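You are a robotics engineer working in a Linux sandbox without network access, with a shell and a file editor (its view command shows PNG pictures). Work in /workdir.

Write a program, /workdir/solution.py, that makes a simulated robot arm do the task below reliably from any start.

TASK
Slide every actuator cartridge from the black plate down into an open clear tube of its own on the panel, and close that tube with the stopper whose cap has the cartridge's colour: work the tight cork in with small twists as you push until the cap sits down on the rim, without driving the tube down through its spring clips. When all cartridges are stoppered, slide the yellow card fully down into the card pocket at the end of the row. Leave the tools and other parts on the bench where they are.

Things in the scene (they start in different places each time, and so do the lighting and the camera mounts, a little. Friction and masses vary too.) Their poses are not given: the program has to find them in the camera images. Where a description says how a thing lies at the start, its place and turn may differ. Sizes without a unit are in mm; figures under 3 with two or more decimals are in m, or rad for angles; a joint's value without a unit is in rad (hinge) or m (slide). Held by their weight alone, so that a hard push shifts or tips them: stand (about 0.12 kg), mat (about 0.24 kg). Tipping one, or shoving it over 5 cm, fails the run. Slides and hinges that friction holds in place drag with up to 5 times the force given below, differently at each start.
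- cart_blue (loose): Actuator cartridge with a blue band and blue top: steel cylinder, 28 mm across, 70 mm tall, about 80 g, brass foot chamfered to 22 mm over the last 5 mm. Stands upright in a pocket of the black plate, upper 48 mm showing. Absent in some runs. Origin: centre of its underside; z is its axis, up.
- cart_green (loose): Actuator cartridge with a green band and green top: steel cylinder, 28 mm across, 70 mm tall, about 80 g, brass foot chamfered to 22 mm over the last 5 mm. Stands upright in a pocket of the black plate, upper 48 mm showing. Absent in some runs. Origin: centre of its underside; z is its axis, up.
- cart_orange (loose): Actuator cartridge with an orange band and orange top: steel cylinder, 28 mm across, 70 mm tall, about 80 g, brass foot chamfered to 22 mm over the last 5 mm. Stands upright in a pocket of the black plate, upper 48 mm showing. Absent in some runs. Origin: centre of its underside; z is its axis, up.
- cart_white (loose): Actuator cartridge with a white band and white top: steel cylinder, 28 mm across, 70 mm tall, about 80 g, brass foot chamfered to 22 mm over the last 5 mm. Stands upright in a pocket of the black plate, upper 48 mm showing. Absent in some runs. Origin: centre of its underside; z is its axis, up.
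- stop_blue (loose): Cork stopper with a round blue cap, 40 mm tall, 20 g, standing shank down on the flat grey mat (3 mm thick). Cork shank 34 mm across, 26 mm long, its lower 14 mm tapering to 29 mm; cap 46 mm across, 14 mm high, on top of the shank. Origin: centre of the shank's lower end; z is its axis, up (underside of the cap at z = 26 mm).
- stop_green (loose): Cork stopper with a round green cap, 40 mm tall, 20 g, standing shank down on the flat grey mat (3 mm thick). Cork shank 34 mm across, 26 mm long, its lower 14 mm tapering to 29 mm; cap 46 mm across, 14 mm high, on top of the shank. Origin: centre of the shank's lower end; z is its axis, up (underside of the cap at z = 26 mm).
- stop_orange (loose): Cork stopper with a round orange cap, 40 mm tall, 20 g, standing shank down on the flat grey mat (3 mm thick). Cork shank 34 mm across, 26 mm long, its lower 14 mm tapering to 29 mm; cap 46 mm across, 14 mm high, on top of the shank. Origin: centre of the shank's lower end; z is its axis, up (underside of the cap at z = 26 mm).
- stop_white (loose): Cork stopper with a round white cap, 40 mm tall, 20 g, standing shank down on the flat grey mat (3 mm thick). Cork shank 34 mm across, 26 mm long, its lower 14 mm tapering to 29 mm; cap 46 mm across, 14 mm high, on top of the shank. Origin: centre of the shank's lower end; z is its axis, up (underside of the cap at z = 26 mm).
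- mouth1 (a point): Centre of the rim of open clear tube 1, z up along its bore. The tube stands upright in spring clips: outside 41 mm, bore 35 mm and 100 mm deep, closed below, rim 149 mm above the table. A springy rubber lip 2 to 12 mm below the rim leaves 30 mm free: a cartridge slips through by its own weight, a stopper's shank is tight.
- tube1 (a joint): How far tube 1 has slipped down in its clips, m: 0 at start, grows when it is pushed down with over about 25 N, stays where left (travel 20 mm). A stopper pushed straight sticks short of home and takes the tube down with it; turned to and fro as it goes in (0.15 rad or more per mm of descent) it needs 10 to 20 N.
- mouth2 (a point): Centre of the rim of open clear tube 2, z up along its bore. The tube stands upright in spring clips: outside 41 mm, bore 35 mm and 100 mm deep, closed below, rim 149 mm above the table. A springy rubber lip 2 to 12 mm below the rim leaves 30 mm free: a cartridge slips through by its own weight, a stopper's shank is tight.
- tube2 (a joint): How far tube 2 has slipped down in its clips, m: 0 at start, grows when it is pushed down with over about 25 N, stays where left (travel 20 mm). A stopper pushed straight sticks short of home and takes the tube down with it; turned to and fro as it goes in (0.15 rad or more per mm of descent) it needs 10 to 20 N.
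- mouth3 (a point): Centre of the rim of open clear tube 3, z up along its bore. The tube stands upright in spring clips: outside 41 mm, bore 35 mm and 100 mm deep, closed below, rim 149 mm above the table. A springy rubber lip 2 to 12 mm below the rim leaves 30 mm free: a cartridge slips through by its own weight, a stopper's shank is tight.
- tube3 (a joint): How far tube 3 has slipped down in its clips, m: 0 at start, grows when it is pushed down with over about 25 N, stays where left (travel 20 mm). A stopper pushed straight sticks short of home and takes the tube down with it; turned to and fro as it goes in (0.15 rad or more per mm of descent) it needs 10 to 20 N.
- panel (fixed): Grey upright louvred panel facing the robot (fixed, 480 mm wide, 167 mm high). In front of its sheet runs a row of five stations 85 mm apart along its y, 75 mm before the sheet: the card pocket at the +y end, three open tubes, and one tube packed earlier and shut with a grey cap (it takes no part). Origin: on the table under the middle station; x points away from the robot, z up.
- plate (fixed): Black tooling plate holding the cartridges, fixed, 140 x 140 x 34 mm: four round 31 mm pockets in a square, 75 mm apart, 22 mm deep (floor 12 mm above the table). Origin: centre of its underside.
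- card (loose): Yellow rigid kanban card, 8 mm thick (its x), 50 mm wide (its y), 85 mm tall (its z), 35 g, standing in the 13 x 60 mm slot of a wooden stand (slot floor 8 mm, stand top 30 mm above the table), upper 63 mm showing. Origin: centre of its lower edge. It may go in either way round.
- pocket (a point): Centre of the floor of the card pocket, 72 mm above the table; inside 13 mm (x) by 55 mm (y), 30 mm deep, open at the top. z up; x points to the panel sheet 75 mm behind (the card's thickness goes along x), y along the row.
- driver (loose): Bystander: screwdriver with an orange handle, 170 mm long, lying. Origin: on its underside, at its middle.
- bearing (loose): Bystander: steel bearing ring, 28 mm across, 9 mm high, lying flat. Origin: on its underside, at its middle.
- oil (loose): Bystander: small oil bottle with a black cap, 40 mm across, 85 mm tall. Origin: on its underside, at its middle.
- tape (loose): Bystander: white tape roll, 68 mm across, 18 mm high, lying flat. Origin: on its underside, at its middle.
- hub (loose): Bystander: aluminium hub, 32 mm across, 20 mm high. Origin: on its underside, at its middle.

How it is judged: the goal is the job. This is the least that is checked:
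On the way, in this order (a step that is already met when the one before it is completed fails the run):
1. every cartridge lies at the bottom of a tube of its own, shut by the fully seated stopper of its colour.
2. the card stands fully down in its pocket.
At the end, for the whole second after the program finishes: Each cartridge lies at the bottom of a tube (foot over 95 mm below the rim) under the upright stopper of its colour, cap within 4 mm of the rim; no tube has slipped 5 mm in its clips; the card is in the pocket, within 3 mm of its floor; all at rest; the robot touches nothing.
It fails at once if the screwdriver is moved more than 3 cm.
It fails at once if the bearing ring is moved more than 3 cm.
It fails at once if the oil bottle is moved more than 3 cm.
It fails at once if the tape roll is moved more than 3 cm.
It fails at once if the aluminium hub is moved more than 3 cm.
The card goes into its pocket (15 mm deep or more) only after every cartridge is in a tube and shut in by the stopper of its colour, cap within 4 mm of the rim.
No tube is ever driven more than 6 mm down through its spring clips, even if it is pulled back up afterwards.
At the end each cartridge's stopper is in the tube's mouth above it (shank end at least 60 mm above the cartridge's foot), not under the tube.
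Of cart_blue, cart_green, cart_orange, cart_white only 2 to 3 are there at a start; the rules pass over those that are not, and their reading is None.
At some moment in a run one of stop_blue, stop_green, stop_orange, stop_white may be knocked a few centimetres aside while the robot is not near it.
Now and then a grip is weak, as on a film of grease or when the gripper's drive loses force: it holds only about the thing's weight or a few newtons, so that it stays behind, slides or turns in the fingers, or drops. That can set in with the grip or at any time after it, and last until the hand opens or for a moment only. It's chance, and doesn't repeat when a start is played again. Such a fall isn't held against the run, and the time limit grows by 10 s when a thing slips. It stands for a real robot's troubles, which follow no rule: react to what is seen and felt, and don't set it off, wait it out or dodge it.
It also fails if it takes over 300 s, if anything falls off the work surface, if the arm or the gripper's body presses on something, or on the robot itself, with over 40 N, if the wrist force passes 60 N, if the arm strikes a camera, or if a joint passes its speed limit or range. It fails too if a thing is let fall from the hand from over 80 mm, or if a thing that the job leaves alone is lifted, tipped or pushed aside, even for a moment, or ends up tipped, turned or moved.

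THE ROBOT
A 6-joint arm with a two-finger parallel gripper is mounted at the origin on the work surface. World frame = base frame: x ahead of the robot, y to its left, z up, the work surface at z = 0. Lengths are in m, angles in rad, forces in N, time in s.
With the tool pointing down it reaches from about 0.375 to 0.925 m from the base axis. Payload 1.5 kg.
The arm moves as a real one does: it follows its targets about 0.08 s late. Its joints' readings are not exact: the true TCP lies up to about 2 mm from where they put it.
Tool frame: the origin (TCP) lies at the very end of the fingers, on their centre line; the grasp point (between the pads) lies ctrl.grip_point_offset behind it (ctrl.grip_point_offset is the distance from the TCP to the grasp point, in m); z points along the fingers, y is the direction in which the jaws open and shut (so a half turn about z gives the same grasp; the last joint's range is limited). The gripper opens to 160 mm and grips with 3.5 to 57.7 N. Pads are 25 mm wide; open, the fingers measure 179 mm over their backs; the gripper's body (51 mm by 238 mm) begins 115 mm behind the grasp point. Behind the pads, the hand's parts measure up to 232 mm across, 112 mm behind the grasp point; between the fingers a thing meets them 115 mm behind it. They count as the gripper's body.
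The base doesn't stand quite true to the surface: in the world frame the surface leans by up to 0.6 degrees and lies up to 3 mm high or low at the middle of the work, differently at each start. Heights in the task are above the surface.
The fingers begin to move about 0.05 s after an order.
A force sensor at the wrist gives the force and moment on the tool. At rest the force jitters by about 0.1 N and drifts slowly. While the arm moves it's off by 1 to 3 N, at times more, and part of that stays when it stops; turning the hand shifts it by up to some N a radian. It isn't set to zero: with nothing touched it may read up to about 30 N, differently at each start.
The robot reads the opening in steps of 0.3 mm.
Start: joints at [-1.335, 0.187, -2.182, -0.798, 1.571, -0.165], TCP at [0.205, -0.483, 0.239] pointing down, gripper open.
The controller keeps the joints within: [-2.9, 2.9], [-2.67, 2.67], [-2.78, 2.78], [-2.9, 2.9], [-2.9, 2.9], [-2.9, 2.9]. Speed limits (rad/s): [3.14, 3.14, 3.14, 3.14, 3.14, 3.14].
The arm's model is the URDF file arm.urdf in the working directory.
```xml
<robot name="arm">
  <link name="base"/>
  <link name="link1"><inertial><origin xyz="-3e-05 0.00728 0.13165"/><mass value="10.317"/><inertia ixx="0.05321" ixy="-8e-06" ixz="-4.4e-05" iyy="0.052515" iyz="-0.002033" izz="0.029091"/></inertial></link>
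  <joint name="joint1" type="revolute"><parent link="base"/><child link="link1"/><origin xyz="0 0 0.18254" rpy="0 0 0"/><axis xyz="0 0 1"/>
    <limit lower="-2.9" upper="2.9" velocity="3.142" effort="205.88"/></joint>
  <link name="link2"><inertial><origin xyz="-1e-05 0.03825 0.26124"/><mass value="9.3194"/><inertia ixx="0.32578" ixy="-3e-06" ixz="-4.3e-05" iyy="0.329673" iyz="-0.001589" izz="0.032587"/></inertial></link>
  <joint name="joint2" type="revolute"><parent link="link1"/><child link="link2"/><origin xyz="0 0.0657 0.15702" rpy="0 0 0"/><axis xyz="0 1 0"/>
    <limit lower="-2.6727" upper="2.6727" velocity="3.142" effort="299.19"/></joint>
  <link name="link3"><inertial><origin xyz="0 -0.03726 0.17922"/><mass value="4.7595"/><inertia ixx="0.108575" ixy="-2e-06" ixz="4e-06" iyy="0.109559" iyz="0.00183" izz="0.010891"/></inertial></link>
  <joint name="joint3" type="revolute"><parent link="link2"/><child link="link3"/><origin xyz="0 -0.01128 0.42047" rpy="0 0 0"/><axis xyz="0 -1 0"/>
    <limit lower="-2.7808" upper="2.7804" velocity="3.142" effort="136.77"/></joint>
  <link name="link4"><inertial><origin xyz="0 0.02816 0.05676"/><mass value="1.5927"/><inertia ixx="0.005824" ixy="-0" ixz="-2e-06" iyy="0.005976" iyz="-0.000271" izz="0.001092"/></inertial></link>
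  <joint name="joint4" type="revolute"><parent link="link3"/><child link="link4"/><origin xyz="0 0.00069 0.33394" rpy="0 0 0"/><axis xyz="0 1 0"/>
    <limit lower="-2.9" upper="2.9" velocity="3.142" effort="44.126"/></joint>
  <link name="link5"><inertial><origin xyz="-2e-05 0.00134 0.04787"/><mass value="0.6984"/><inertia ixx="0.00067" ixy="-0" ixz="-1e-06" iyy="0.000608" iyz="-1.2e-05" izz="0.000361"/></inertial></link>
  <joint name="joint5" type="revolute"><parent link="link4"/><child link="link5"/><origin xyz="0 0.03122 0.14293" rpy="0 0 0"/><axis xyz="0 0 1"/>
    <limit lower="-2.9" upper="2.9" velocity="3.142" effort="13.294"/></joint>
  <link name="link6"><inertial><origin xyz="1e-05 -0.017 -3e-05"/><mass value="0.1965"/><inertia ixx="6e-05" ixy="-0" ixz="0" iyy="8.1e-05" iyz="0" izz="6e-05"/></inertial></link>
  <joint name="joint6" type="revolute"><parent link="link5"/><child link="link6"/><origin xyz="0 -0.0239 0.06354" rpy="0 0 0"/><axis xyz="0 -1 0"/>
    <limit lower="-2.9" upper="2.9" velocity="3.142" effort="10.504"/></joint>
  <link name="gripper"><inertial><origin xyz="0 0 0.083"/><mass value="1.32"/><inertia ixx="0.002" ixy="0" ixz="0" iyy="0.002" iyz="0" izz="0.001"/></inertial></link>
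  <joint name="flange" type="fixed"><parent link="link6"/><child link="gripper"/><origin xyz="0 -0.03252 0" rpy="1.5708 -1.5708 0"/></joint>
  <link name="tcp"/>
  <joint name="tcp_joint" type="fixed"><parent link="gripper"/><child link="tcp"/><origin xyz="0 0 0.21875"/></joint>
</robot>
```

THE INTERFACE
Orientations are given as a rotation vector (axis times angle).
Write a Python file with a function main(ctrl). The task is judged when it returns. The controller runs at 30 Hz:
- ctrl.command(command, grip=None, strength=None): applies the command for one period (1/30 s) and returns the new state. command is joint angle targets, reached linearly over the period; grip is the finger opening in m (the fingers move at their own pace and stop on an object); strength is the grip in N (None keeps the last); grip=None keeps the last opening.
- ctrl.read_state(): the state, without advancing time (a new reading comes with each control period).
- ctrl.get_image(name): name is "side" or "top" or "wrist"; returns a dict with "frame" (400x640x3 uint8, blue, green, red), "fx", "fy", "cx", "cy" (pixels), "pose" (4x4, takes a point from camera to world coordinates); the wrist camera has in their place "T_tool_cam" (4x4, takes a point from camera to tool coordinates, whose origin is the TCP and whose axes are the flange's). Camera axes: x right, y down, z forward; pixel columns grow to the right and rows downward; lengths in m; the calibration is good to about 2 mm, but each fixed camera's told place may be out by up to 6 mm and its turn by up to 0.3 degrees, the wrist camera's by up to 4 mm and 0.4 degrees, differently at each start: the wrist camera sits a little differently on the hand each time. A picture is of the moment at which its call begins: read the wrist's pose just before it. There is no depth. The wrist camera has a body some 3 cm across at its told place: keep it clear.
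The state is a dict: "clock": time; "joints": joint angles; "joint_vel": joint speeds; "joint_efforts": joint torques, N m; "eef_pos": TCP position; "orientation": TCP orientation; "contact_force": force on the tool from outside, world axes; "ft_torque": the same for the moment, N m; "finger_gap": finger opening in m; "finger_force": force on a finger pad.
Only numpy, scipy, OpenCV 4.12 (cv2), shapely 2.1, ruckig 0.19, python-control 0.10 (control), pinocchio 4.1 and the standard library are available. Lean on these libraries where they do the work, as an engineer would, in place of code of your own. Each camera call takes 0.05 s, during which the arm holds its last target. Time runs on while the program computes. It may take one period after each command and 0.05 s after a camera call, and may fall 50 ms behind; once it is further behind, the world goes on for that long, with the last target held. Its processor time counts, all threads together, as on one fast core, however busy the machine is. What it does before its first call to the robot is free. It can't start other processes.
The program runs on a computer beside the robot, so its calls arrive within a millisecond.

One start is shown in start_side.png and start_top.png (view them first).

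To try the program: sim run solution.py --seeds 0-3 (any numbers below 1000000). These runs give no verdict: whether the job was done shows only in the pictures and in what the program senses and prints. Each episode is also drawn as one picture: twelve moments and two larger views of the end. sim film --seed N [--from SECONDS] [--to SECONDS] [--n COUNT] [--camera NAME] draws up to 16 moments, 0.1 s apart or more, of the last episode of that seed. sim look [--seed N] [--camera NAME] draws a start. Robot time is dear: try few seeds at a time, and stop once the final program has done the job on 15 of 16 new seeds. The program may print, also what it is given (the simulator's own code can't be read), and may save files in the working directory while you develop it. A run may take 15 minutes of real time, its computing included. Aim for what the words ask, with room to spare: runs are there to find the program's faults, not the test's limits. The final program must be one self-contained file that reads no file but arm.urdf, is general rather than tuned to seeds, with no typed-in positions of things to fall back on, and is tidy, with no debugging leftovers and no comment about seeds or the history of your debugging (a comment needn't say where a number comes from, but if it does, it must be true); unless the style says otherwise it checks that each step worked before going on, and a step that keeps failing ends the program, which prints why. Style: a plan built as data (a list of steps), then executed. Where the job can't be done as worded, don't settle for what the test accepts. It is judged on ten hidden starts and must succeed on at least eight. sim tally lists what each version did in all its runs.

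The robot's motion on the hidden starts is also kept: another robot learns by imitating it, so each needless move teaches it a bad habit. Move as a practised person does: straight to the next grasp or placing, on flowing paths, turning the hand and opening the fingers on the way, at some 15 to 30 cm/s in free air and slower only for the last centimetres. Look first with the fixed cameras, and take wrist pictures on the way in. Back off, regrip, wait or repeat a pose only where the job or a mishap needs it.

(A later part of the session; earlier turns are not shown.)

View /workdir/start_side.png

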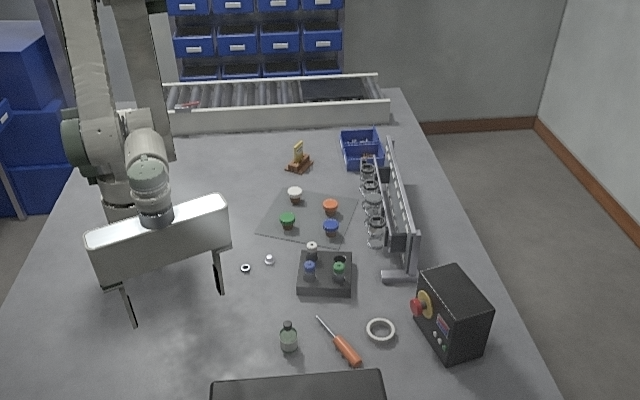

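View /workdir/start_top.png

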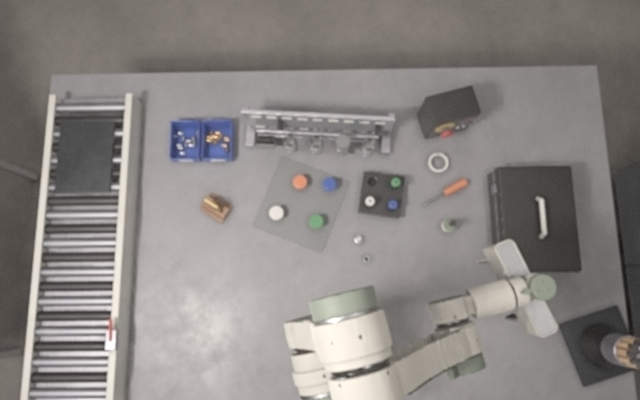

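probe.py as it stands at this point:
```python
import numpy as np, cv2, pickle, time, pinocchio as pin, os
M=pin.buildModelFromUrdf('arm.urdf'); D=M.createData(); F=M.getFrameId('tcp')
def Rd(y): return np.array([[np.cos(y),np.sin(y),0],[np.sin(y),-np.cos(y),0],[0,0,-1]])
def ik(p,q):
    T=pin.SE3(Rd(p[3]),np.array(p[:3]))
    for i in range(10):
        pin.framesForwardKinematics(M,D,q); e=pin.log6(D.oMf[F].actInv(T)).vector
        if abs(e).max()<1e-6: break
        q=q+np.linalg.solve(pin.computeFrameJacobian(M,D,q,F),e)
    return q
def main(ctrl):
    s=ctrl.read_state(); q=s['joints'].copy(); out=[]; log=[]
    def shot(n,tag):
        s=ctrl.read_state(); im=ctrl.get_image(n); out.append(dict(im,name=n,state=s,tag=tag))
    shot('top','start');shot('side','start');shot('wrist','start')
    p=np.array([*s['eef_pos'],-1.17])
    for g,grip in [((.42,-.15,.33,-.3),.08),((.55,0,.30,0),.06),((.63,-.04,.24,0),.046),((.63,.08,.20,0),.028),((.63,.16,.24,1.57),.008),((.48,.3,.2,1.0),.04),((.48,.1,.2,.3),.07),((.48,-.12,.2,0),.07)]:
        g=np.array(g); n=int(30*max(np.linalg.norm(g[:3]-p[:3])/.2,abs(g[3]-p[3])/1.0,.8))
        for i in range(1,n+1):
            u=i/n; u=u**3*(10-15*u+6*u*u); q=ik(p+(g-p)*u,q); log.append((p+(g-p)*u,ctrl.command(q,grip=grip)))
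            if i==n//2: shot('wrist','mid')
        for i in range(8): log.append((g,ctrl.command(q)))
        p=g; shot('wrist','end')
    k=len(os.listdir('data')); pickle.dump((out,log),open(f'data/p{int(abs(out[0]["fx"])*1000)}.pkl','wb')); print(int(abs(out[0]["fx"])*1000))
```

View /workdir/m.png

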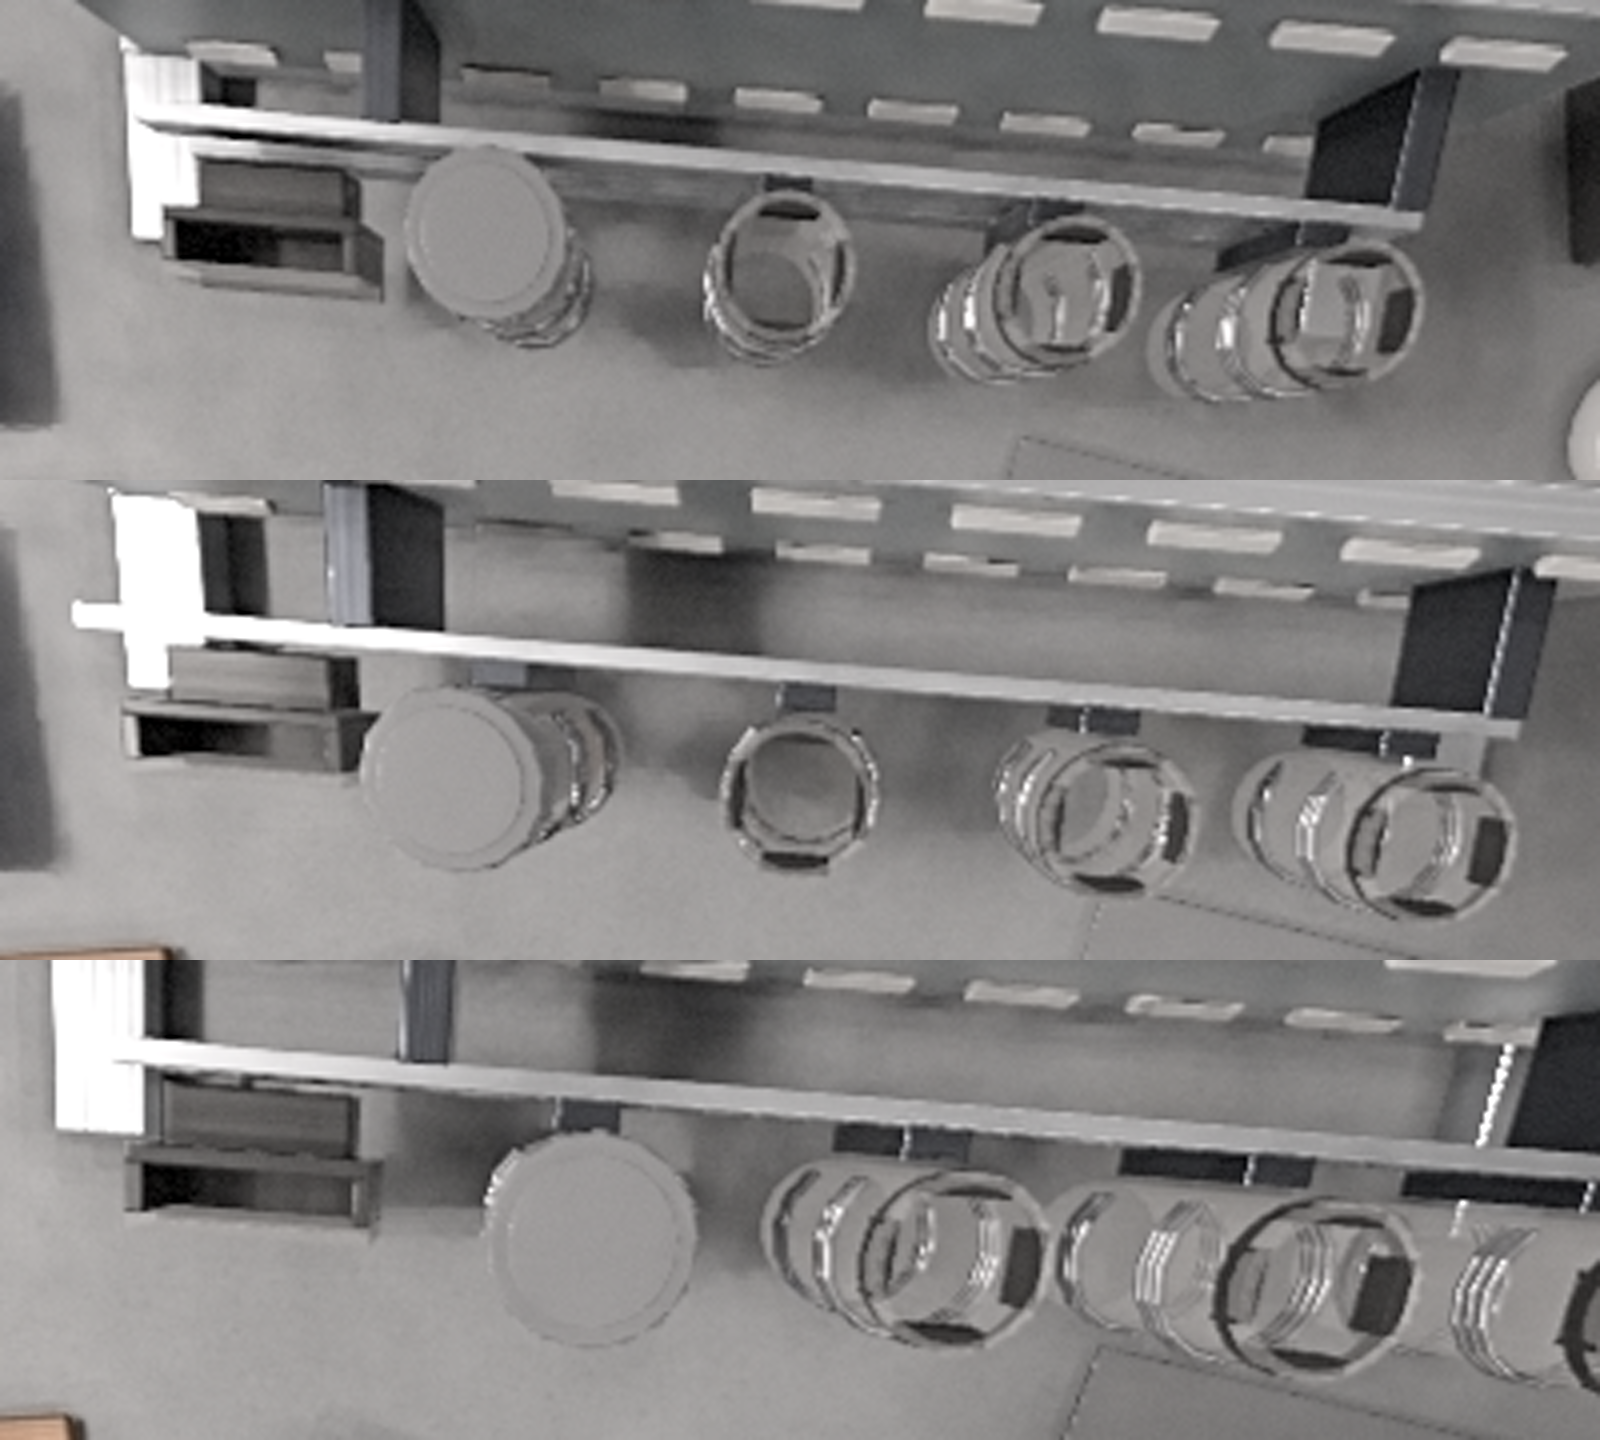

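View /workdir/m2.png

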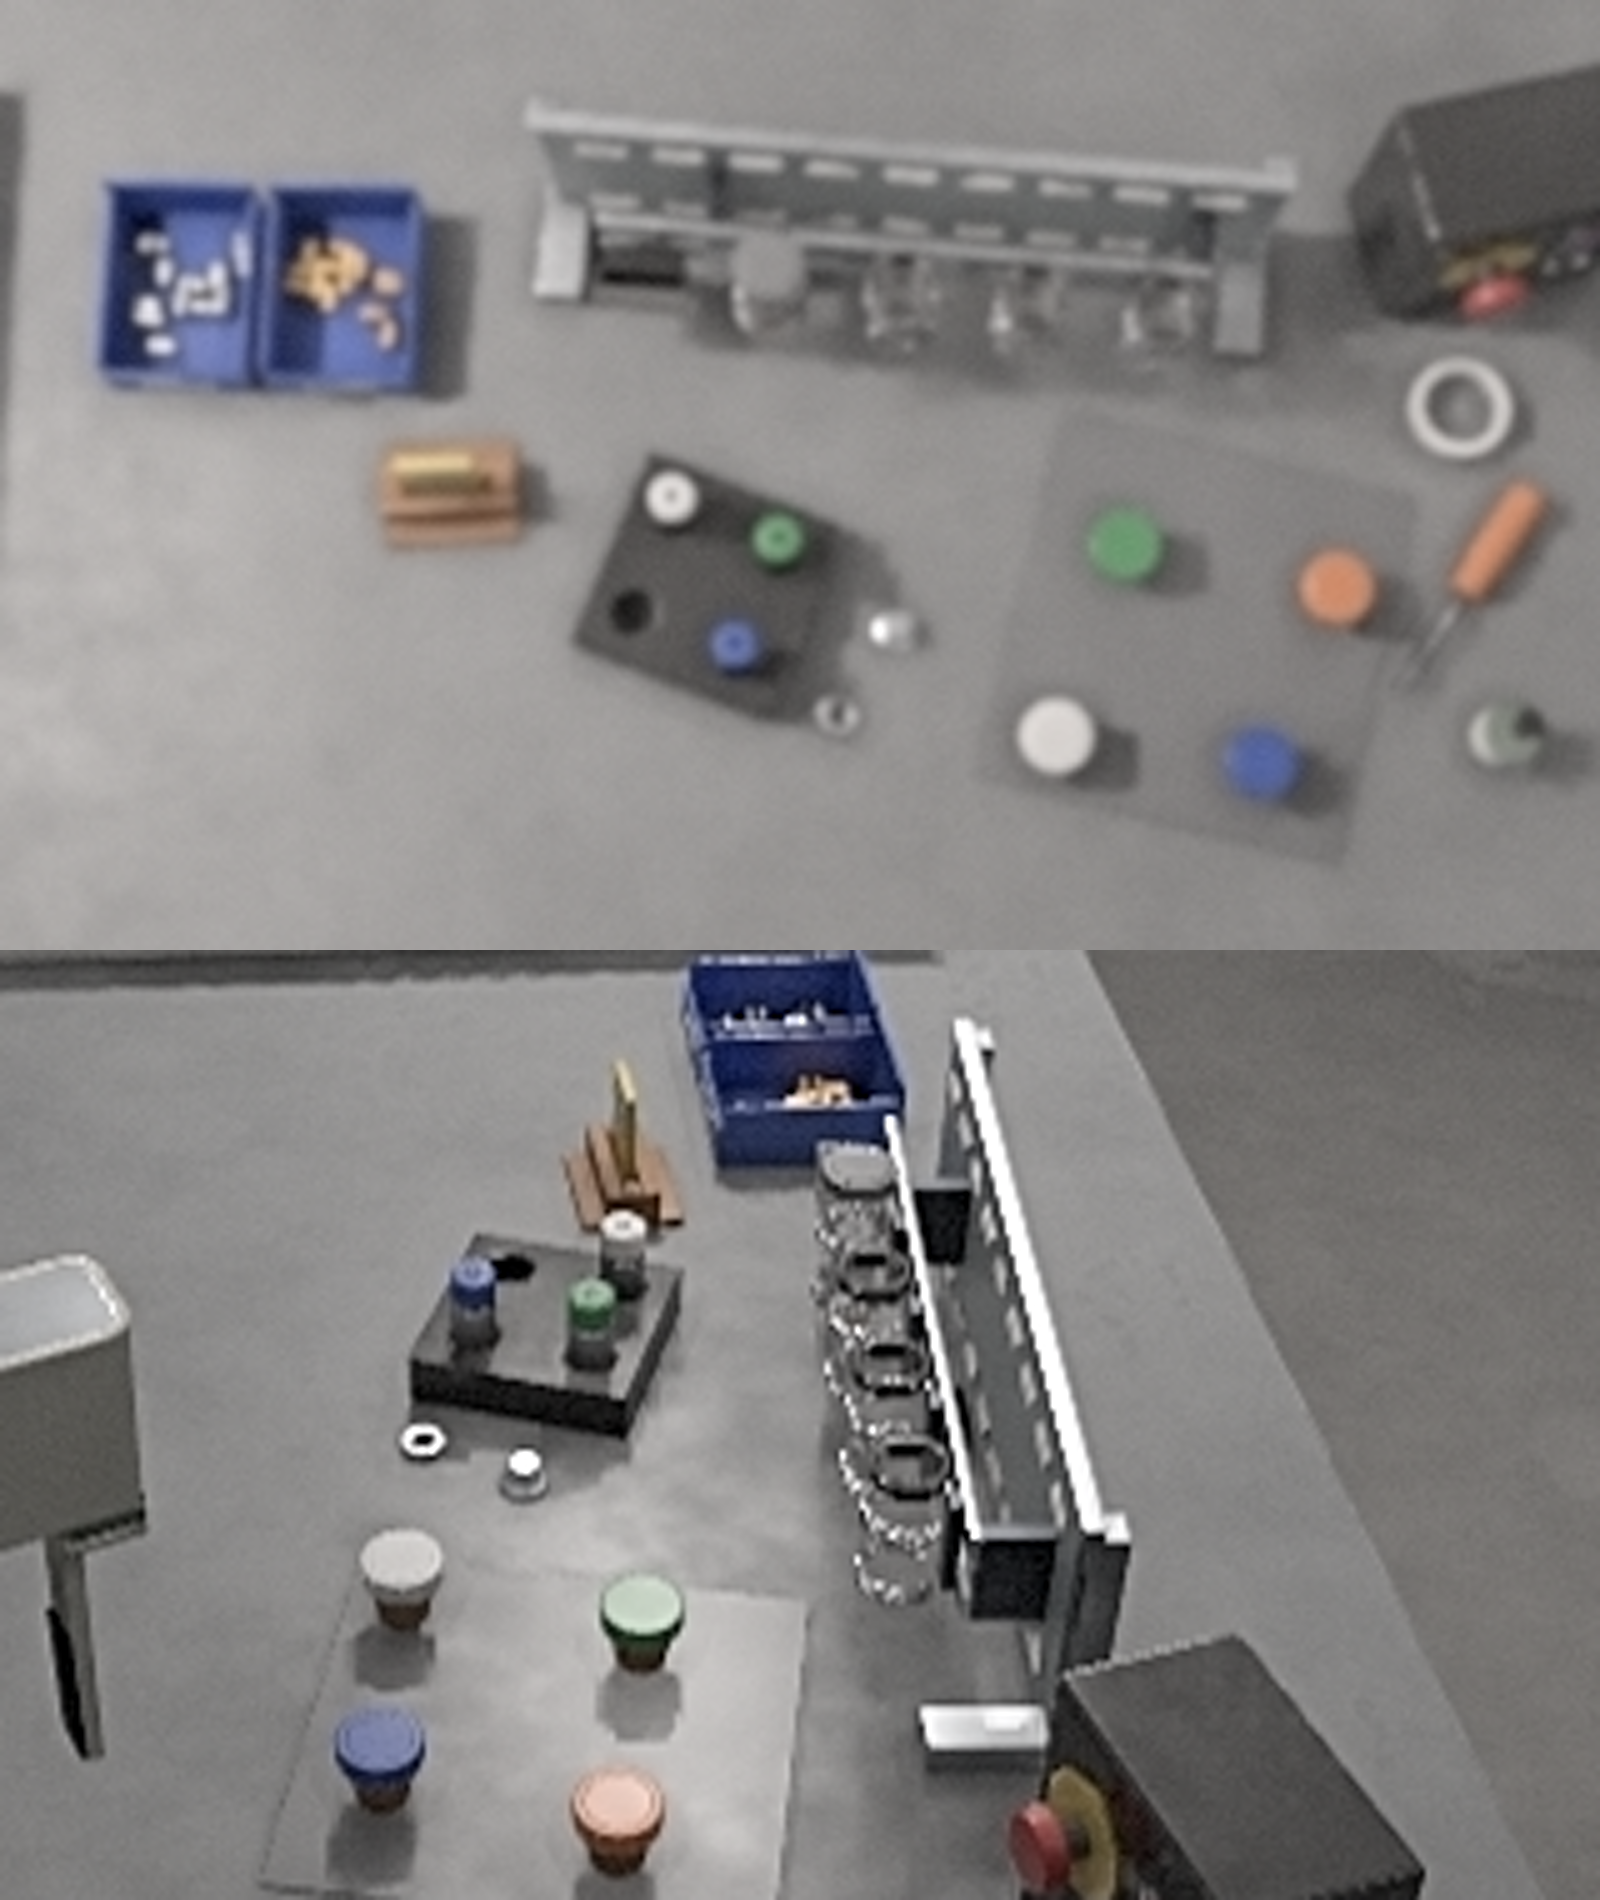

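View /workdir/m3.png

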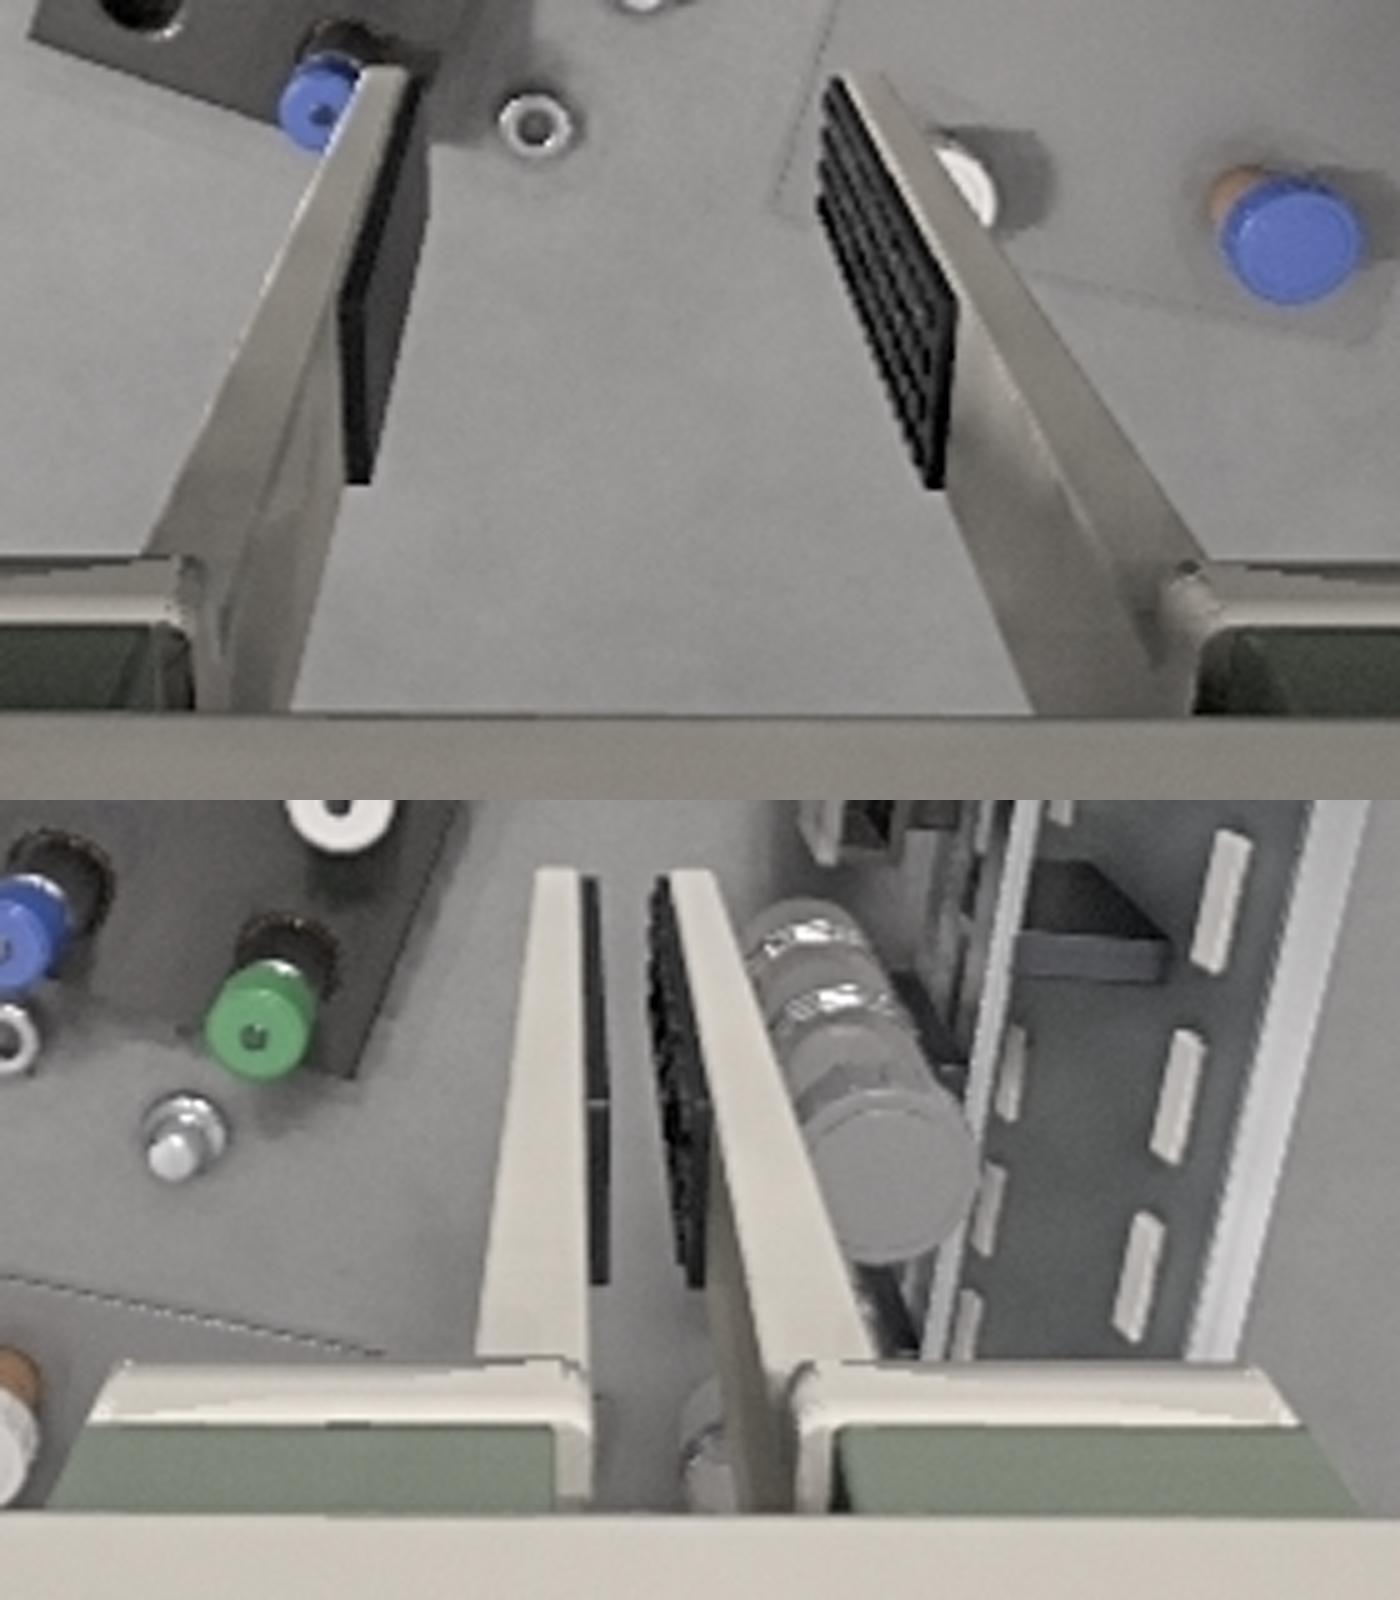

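```bash
cd /workdir; cat > probe0.py <<'E'
import pickle
def main(ctrl):
    out=[]
    for n in ('top','side','wrist'):
        s=ctrl.read_state(); out.append(dict(ctrl.get_image(n),name=n,state=s,tag='start'))
    k=int(abs(out[0]['pose'][0,3])*1e6); pickle.dump((out,[]),open(f'data/s{k}.pkl','wb')); print(k)
E
sim run probe0.py --seeds 10-33 | grep -E '^    [0-9]' | tr -d '\n'; sed -i 's/int(abs(out\[0\]\["fx"\])\*1000)/int(abs(out[0]["pose"][0,3])*1e6)/g' probe.py; mv data/a4.pkl data/p2.pkl; sim run probe.py --seeds 5-7 | grep -E '^    [0-9]'; ls data
python3 -c "
import cv2,numpy as np,pickle,glob
ims=[pickle.load(open(f,'rb'))[0][0]['frame'][70:310,130:530] for f in sorted(glob.glob('data/s*'))]
cv2.imwrite('m.png',np.vstack([np.hstack(ims[i:i+4]) for i in range(0,24,4)]))"
```

View /workdir/m.png

```text
    247506    199657    207869    243299    222678    203651    212713    233562    205939    223316    221627    245910    210433    216062    210837    219656    238533    199430    221735    234525    200864    194234    217268    242687    209497
    248256
    188265
p188265.pkl
p2.pkl
p209497.pkl
p248256.pkl
s194234.pkl
s199430.pkl
s199657.pkl
s200864.pkl
s203651.pkl
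s205939.pkl
s207869.pkl
s210433.pkl
s210837.pkl
s212713.pkl
s216062.pkl
s217268.pkl
s219656.pkl
s221627.pkl
s221735.pkl
s222678.pkl
s223316.pkl
s233562.pkl
s234525.pkl
s238533.pkl
s242687.pkl
s243299.pkl
s245910.pkl
s247506.pkl
```

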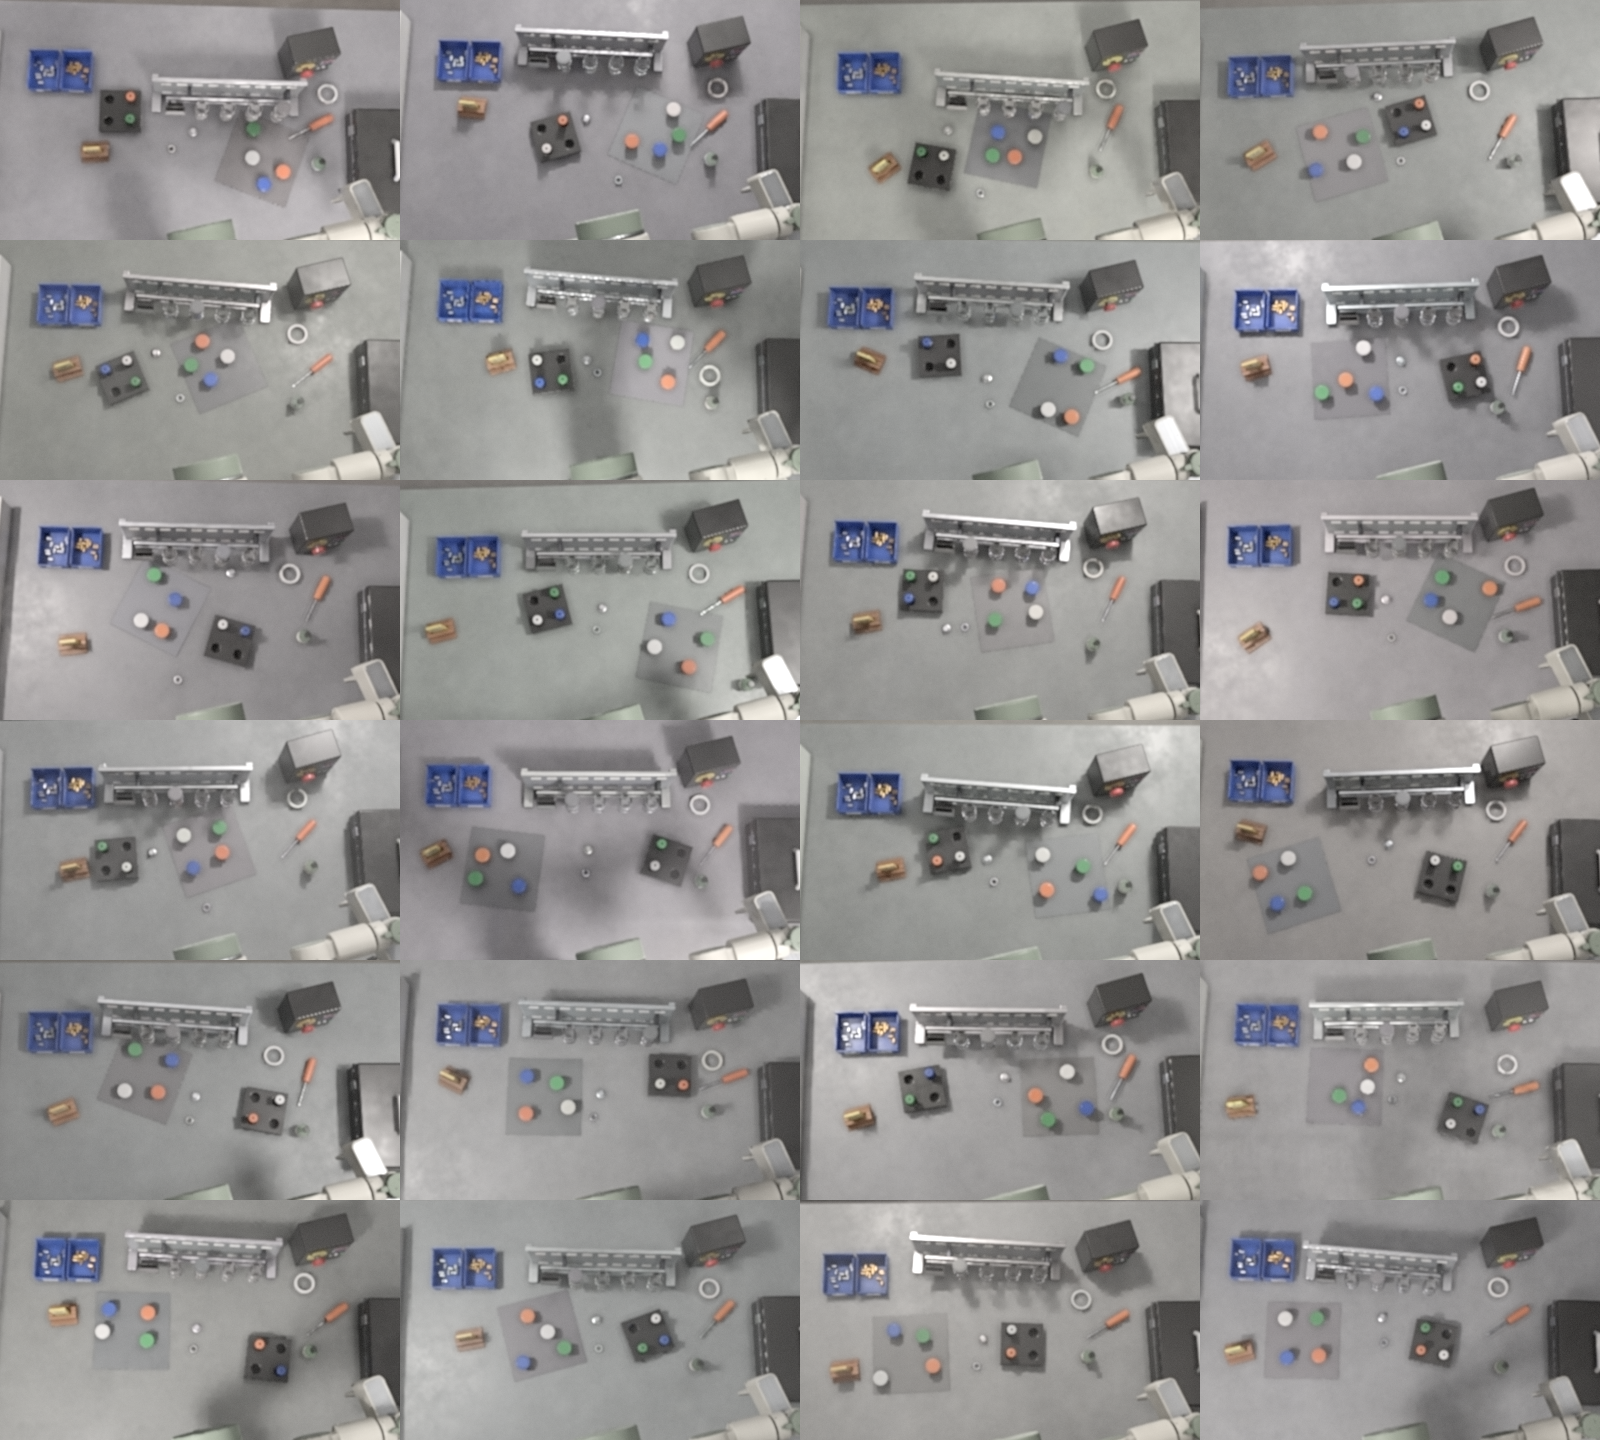

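```bash
cd /workdir; cat > dev.py <<'E'
import numpy as np, cv2, pickle, glob
from scipy.spatial.transform import Rotation as Ro
np.set_printoptions(precision=4,suppress=True,linewidth=200)
def toolT(s):
    T=np.eye(4); T[:3,:3]=Ro.from_rotvec(s['orientation']).as_matrix(); T[:3,3]=s['eef_pos']; return T
def pose(o,C=np.eye(4)): return o['pose'] if 'pose' in o else toolT(o['state'])@o['T_tool_cam']@C
def proj(o,P,T=None):
    T=pose(o) if T is None else T
    c=(np.asarray(P)-T[:3,3])@T[:3,:3]; return np.stack([o['fx']*c[...,0]/c[...,2]+o['cx'],o['fy']*c[...,1]/c[...,2]+o['cy']],-1)
def back(o,uv,z,T=None):
    T=pose(o) if T is None else T
    d=T[:3,:3]@[(uv[0]-o['cx'])/o['fx'],(uv[1]-o['cy'])/o['fy'],1]; return T[:3,3]+d*(z-T[2,3])/d[2]
def rect(o,c,z,hx,hy,res,yaw=0,T=None):
    a,b=np.meshgrid(np.arange(hx,-hx,-res),np.arange(hy,-hy,-res),indexing='ij')
    P=np.stack([c[0]+a*np.cos(yaw)-b*np.sin(yaw),c[1]+a*np.sin(yaw)+b*np.cos(yaw),a*0+z],-1)
    return cv2.remap(o['frame'],proj(o,P,T).astype('f4'),None,cv2.INTER_CUBIC)
def load(f): return pickle.load(open(f,'rb'))[0]
E
python3 -c "
from dev import *
rows=[]
for f in sorted(glob.glob('data/p*')):
    e=[o for o in load(f) if o['tag']=='end']
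    rows.append(np.hstack([rect(e[i],(.665,0),.149,.11,.28,.0007) for i in (1,2)]))
cv2.imwrite('m.png',np.vstack(rows))
ims=[cv2.resize(load(f)[2]['frame'][210:370],None,fx=1.25,fy=1.25) for f in sorted(glob.glob('data/s*'))[:12]]
cv2.imwrite('m2.png',np.vstack([np.hstack(ims[i:i+2]) for i in range(0,12,2)]))
"
```

View /workdir/m.png

View /workdir/m2.png

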